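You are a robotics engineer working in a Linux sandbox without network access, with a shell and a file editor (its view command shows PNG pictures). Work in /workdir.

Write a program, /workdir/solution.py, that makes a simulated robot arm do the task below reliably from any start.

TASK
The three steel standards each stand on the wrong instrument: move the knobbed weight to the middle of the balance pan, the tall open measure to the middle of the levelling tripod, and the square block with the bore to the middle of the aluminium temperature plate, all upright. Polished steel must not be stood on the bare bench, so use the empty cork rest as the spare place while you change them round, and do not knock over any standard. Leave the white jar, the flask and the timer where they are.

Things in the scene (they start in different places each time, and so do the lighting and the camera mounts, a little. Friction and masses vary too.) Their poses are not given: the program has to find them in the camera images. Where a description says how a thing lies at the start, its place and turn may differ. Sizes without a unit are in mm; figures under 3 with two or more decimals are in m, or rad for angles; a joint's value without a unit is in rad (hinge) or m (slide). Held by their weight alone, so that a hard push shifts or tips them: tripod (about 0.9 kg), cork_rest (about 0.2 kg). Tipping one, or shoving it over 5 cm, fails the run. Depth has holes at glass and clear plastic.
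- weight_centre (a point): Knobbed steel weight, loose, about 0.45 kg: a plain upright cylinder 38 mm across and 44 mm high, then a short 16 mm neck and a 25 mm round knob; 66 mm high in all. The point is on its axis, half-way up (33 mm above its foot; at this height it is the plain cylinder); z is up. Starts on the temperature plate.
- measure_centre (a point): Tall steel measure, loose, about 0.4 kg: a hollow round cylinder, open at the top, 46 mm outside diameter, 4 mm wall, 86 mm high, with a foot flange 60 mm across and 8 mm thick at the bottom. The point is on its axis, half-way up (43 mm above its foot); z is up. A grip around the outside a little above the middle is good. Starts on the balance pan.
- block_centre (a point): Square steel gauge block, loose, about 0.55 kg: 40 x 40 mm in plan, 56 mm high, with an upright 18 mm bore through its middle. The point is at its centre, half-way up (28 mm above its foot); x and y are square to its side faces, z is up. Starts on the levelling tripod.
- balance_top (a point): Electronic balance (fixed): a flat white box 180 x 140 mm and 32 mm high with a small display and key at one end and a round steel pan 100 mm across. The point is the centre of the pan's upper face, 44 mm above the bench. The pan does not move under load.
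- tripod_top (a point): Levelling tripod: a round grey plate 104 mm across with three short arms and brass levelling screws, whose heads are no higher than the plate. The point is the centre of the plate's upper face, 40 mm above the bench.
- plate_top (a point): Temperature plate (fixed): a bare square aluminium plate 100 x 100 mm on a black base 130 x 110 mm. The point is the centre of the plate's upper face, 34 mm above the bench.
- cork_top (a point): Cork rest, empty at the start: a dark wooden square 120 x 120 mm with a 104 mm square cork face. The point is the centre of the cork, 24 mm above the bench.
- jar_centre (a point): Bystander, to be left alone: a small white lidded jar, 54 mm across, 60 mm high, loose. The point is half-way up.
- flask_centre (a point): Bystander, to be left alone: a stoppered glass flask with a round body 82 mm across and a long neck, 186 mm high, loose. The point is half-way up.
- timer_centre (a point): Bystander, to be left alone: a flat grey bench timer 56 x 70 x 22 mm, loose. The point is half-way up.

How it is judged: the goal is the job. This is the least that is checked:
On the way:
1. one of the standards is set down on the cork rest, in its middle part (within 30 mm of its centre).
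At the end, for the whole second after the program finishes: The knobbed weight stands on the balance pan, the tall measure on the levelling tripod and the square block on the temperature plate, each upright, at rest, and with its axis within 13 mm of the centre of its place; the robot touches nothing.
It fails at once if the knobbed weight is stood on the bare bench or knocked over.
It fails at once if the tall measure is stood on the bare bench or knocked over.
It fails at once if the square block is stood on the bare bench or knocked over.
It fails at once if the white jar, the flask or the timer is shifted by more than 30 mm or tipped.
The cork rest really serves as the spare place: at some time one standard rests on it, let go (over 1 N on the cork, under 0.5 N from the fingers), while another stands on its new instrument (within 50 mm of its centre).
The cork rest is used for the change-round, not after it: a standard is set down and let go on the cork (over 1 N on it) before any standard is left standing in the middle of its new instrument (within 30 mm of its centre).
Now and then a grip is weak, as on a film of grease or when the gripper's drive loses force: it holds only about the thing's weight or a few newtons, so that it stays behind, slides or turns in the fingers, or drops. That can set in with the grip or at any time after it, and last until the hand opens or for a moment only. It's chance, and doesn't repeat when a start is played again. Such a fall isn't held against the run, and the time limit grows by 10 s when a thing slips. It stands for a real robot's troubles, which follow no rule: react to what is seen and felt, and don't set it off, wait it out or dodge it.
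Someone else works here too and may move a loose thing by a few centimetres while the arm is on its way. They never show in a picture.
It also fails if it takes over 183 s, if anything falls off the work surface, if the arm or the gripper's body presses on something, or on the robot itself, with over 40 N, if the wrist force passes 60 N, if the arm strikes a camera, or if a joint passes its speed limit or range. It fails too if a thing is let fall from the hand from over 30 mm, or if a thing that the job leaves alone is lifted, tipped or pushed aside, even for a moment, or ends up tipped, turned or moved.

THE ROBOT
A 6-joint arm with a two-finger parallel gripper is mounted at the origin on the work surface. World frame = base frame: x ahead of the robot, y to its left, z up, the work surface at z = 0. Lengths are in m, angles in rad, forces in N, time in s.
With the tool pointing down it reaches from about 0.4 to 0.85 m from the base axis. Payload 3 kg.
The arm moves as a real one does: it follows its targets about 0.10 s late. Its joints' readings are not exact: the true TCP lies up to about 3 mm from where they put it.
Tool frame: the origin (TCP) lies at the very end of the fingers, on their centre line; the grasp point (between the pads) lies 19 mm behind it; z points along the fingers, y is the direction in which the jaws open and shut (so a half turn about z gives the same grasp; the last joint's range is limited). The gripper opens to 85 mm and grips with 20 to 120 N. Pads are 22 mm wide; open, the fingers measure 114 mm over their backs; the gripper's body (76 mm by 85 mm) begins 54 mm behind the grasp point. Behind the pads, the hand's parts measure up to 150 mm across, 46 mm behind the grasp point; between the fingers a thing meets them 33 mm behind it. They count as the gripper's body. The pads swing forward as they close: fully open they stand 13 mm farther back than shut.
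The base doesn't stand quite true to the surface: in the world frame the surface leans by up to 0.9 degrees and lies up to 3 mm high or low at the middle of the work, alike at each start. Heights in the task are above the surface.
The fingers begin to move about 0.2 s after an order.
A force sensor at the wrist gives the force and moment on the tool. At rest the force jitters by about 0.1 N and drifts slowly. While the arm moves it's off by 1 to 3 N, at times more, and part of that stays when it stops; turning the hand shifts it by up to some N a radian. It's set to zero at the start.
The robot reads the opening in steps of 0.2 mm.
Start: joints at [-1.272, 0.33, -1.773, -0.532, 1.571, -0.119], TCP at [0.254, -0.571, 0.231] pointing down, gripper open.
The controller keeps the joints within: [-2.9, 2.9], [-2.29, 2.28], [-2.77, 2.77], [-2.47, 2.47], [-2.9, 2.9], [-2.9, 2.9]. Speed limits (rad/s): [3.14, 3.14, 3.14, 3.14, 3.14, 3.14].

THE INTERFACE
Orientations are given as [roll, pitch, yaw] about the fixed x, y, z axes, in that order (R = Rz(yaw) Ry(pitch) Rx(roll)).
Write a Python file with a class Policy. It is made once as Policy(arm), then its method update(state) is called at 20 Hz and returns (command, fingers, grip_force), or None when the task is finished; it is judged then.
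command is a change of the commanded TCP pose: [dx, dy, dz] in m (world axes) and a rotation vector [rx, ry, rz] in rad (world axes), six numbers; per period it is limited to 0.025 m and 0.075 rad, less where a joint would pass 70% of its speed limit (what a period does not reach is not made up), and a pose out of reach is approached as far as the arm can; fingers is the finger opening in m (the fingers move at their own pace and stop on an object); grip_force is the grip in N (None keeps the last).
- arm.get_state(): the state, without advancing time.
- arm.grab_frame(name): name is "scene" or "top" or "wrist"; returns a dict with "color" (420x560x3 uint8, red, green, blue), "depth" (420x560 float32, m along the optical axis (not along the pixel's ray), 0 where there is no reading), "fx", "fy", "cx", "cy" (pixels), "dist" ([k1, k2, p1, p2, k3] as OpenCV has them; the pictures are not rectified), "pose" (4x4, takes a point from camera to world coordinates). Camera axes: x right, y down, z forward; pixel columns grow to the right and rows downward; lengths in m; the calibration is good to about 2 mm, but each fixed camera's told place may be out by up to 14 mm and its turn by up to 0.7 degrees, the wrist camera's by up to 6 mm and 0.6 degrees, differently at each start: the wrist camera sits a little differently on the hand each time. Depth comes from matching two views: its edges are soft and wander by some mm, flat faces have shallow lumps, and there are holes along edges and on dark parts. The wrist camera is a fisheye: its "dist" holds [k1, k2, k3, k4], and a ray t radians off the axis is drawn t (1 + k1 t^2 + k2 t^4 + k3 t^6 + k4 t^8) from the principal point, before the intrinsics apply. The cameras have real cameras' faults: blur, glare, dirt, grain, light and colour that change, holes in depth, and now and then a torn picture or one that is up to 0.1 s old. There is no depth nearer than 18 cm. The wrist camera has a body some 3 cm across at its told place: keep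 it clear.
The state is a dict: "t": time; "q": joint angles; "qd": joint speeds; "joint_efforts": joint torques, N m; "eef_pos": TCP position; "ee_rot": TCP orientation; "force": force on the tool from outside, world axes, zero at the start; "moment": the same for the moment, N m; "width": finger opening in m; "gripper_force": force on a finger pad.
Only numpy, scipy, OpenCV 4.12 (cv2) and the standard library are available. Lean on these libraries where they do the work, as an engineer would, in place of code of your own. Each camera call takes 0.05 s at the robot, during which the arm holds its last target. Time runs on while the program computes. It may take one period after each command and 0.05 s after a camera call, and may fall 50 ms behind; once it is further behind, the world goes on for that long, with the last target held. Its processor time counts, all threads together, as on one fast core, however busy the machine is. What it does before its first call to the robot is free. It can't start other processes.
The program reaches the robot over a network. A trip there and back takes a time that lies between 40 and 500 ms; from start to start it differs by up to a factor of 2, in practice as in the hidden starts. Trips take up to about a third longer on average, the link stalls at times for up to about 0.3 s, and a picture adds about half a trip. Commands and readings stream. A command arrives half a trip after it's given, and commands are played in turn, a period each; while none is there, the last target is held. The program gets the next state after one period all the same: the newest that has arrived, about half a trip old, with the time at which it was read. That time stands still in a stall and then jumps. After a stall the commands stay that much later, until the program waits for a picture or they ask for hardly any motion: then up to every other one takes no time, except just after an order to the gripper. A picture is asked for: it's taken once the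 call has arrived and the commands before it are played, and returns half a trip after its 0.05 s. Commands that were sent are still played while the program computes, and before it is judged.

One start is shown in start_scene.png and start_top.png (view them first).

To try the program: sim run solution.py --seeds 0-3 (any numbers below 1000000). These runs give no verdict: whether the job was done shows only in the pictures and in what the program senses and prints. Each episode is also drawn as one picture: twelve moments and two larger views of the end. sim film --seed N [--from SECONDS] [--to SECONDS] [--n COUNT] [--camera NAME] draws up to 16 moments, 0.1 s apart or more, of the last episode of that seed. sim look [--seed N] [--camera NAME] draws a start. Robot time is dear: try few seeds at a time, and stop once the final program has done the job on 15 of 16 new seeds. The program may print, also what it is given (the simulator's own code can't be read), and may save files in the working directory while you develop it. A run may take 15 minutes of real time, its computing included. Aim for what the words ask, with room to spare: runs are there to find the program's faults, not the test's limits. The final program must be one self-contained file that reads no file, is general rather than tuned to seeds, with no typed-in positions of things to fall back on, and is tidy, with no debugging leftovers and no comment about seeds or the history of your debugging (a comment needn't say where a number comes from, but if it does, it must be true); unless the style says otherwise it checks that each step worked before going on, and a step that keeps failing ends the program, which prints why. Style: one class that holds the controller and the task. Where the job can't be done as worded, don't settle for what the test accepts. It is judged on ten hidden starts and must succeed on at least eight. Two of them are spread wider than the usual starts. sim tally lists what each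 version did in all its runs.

View /workdir/start_scene.png

View /workdir/start_top.png

```bash
cd /workdir; ls -la; sim --help; nproc; python3 -V
```

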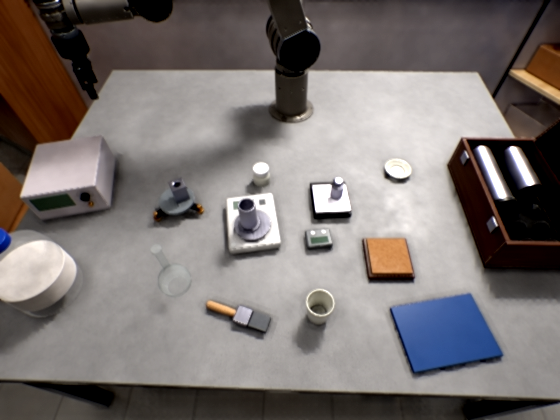

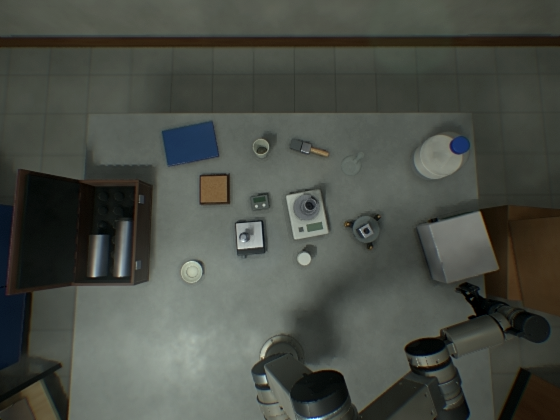

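```text
total 508
drwxr-xr-x  3 agent agent   4096 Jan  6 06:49 .
drwxr-xr-x 23 root  root    4096 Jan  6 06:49 ..
drwxr-xr-x  2 agent agent   4096 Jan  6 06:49 pics
-rw-r--r--  1 agent agent 253795 Jan  1  1970 start_scene.png
-rw-r--r--  1 agent agent 250940 Jan  1  1970 start_top.png
usage: sim [-h] {run,look,film,tally} ...

positional arguments:
  {run,look,film,tally}

options:
  -h, --help            show this help message and exit
4
Python 3.13.15
```

```bash
cd /workdir; for c in run look film tally; do sim $c --help; done; ls pics; for s in 1 2 3 4 5 6; do sim look --seed $s --camera top; done; sim look --seed 1 --camera wrist
```

```text
usage: sim run [-h] [--seeds SEEDS] [--film] program

positional arguments:
  program

options:
  -h, --help     show this help message and exit
  --seeds SEEDS
  --film
usage: sim look [-h] [--seed SEED] [--camera CAMERA]

options:
  -h, --help       show this help message and exit
  --seed SEED
  --camera CAMERA
usage: sim film [-h] [--seed SEED] [--from START] [--to STOP] [--n N]
                [--camera CAMERA]

options:
  -h, --help       show this help message and exit
  --seed SEED
  --from START
  --to STOP
  --n N
  --camera CAMERA
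usage: sim tally [-h] [program]

positional arguments:
  program

options:
  -h, --help  show this help message and exit
picture: /workdir/pics/look_1.png
picture: /workdir/pics/look_2.png
picture: /workdir/pics/look_3.png
picture: /workdir/pics/look_4.png
picture: /workdir/pics/look_5.png
picture: /workdir/pics/look_6.png
picture: /workdir/pics/look_7.png
```

```bash
cd /workdir; python3 -c "
import cv2,numpy as np
ims=[cv2.imread(f'pics/look_{i}.png') for i in range(1,8)]
print([i.shape for i in ims])
ims=[cv2.resize(i[90:330,100:460],None,fx=1.8,fy=1.8,interpolation=cv2.INTER_CUBIC) for i in ims[:6]]
cv2.imwrite('m.png',np.vstack([np.hstack(ims[:3]),np.hstack(ims[3:])]))"
```

View /workdir/m.png

View /workdir/pics/look_7.png

```text
[(420, 560, 3), (420, 560, 3), (420, 560, 3), (420, 560, 3), (420, 560, 3), (420, 560, 3), (420, 560, 3)]
```

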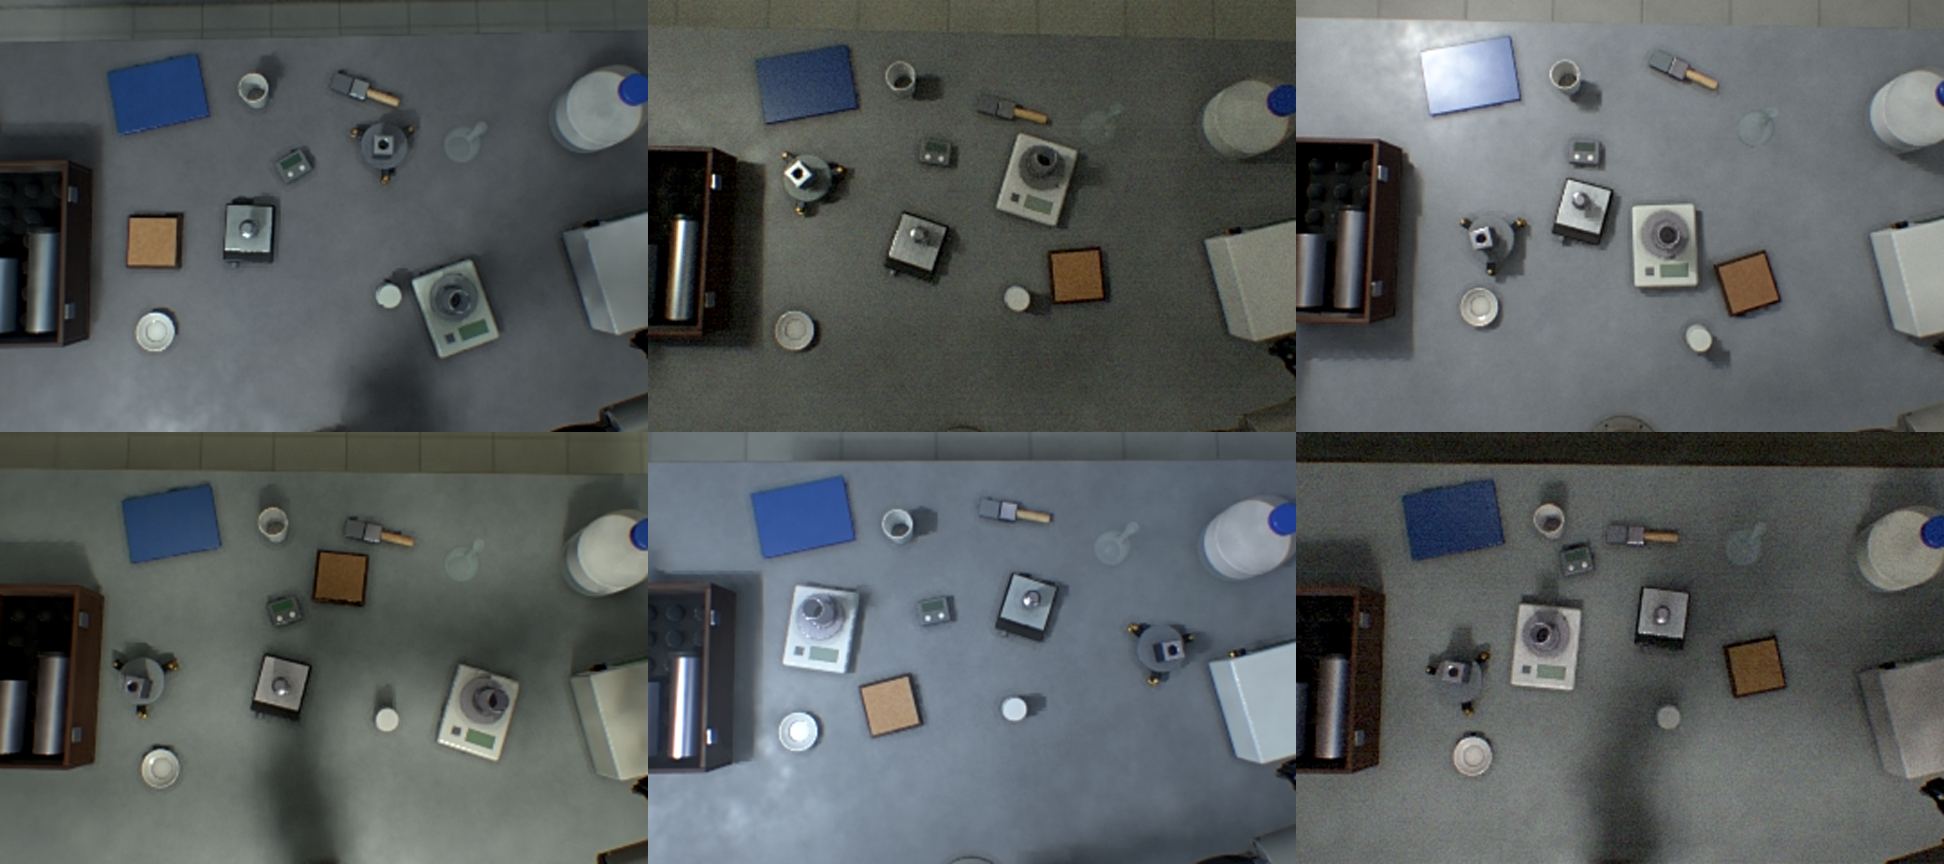

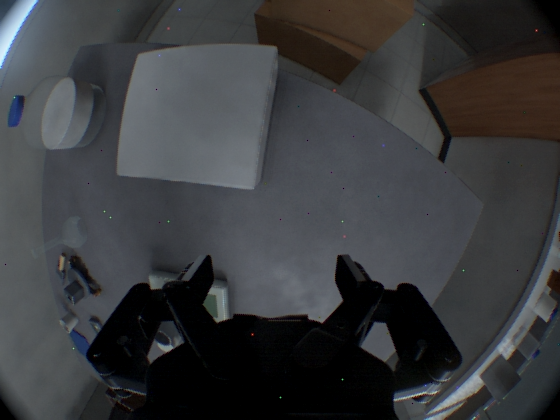

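```bash
cd /workdir; mkdir -p data; cat > probe.py <<'E'
import numpy as np, pickle, time, os
class Policy:
    def __init__(s, arm):
        s.arm=arm
    def update(s, st):
        out={'st':st}
        for n in ('top','scene','wrist'):
            out[n]=[s.arm.grab_frame(n) for _ in range(3)]
            print(n, s.arm.get_state()['t'])
        print(st)
        for n in ('top','scene','wrist'):
            print({k:v for k,v in out[n][0].items() if k not in('color','depth')})
        k=len([f for f in os.listdir('/workdir/data') if f.startswith('p')])
        pickle.dump(out,open(f'/workdir/data/p{k}.pkl','wb'))
        return None
E
sim run probe.py --seeds 1-2; ls data
```

```text
seed 1: ran (3.52 s)
  peaks (forces smoothed over 0.04 s; joint_speed as a share of its limit): {'wrist_N': 0.02, 'joint_speed': 0.0}
  printed:
    top 0.6917
    scene 1.425
    wrist 2.1583
    {'t': 0.0, 'q': array([-1.27185001,  0.33039518, -1.77327785, -0.53168807,  1.57080962,
           -0.11898774]), 'qd': array([-0.00047035,  0.00044393, -0.00171561,  0.00040584,  0.00257685,
            0.00158212]), 'joint_efforts': array([-3.26400425e-01, -4.91485747e+01,  2.30894377e+01, -5.64618378e+00,
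           -8.46100298e-03,  5.39470566e-03]), 'eef_pos': array([ 0.25360193, -0.57097905,  0.23072783]), 'ee_rot': array([-3.14143836e+00,  1.17864973e-03, -1.15286218e+00]), 'force': array([0., 0., 0.]), 'moment': array([0.0096469 , 0.0064309 , 0.00363506]), 'gripper_force': 0.0, 'width': 0.085456}
    {'fx': 307.7666666666667, 'fy': 307.7666666666667, 'cx': 283.56, 'cy': 205.73166666666668, 'dist': array([0., 0., 0., 0., 0.]), 'pose': array([[-0.01977662, -0.99485983,  0.09931167,  0.43324932],
           [-0.99967721,  0.02126081,  0.01390863, -0.01923706],
           [-0.01594859, -0.09900455, -0.99495917,  1.24401081],
           [ 0.        ,  0.        ,  0.        ,  1.        ]])}
    {'fx': 341.29375, 'fy': 340.95250000000004, 'cx': 281.18875, 'cy': 210.34875, 'dist': array([-5.334e-02,  6.130e-02,  9.000e-05,  2.300e-04, -2.032e-02]), 'pose': array([[-2.51187606e-02,  8.01877631e-01, -5.96960060e-01,
             1.09055184e+00],
           [ 9.99524723e-01,  3.08203587e-02, -6.57775946e-04,
            -2.30371694e-03],
           [ 1.78710674e-02, -5.96692862e-01, -8.02270686e-01,
             8.00231853e-01],
           [ 0.00000000e+00,  0.00000000e+00,  0.00000000e+00,
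             1.00000000e+00]])}
    {'fx': 215.852, 'fy': 215.845, 'cx': 279.1535, 'cy': 218.145, 'dist': array([-2.257e-02,  2.700e-03, -1.720e-03, -2.000e-05]), 'pose': array([[-9.13462279e-01, -3.91830359e-01, -1.09798152e-01,
             2.81450666e-01],
           [-4.06923266e-01,  8.79810968e-01,  2.45654465e-01,
            -6.32667931e-01],
           [ 3.46741343e-04,  2.69075510e-01, -9.63119022e-01,
             3.73963543e-01],
           [ 0.00000000e+00,  0.00000000e+00,  0.00000000e+00,
             1.00000000e+00]])}
seed 2: ran (3.19 s)
  peaks (forces smoothed over 0.04 s; joint_speed as a share of its limit): {'wrist_N': 0.02, 'joint_speed': 0.0}
  printed:
    top 0.6417
    scene 1.25
    wrist 1.8333
    {'t': 0.0, 'q': array([-1.27181746,  0.33039601, -1.7732623 , -0.53166625,  1.57078331,
           -0.11896834]), 'qd': array([-0.00076022, -0.00100738,  0.00174755,  0.00134127,  0.00145052,
           -0.00215533]), 'joint_efforts': array([-3.27645669e-01, -4.91537217e+01,  2.30863195e+01, -5.64716733e+00,
           -1.43835522e-02, -4.24888227e-03]), 'eef_pos': array([ 0.25361512, -0.57097354,  0.23073008]), 'ee_rot': array([-3.14146366e+00,  1.18881589e-03, -1.15284903e+00]), 'force': array([0., 0., 0.]), 'moment': array([-0.00014809,  0.00140148,  0.00105685]), 'gripper_force': 0.0, 'width': 0.085456}
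    {'fx': 307.7666666666667, 'fy': 307.7666666666667, 'cx': 283.56, 'cy': 205.73166666666668, 'dist': array([0., 0., 0., 0., 0.]), 'pose': array([[ 0.0131718 , -0.99509242,  0.09806926,  0.45161915],
           [-0.99978391, -0.01468405, -0.01471449, -0.00622162],
           [ 0.01608233, -0.09785425, -0.9950708 ,  1.25845538],
           [ 0.        ,  0.        ,  0.        ,  1.        ]])}
    {'fx': 341.29375, 'fy': 340.95250000000004, 'cx': 281.18875, 'cy': 210.34875, 'dist': array([-5.334e-02,  6.130e-02,  9.000e-05,  2.300e-04, -2.032e-02]), 'pose': array([[-0.09018494,  0.80505736, -0.5863014 ,  1.10092048],
           [ 0.99592436,  0.07358532, -0.05215232,  0.02918508],
           [ 0.00115757, -0.5886152 , -0.80841252,  0.8244095 ],
           [ 0.        ,  0.        ,  0.        ,  1.        ]])}
    {'fx': 215.852, 'fy': 215.845, 'cx': 279.1535, 'cy': 218.145, 'dist': array([-2.257e-02,  2.700e-03, -1.720e-03, -2.000e-05]), 'pose': array([[-9.13462077e-01, -3.91830797e-01, -1.09798270e-01,
             2.81441921e-01],
           [-4.06923719e-01,  8.79810742e-01,  2.45654524e-01,
            -6.32669924e-01],
           [ 3.46688901e-04,  2.69075612e-01, -9.63118993e-01,
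             3.73968815e-01],
           [ 0.00000000e+00,  0.00000000e+00,  0.00000000e+00,
             1.00000000e+00]])}
2 run
p0.pkl
p1.pkl
```

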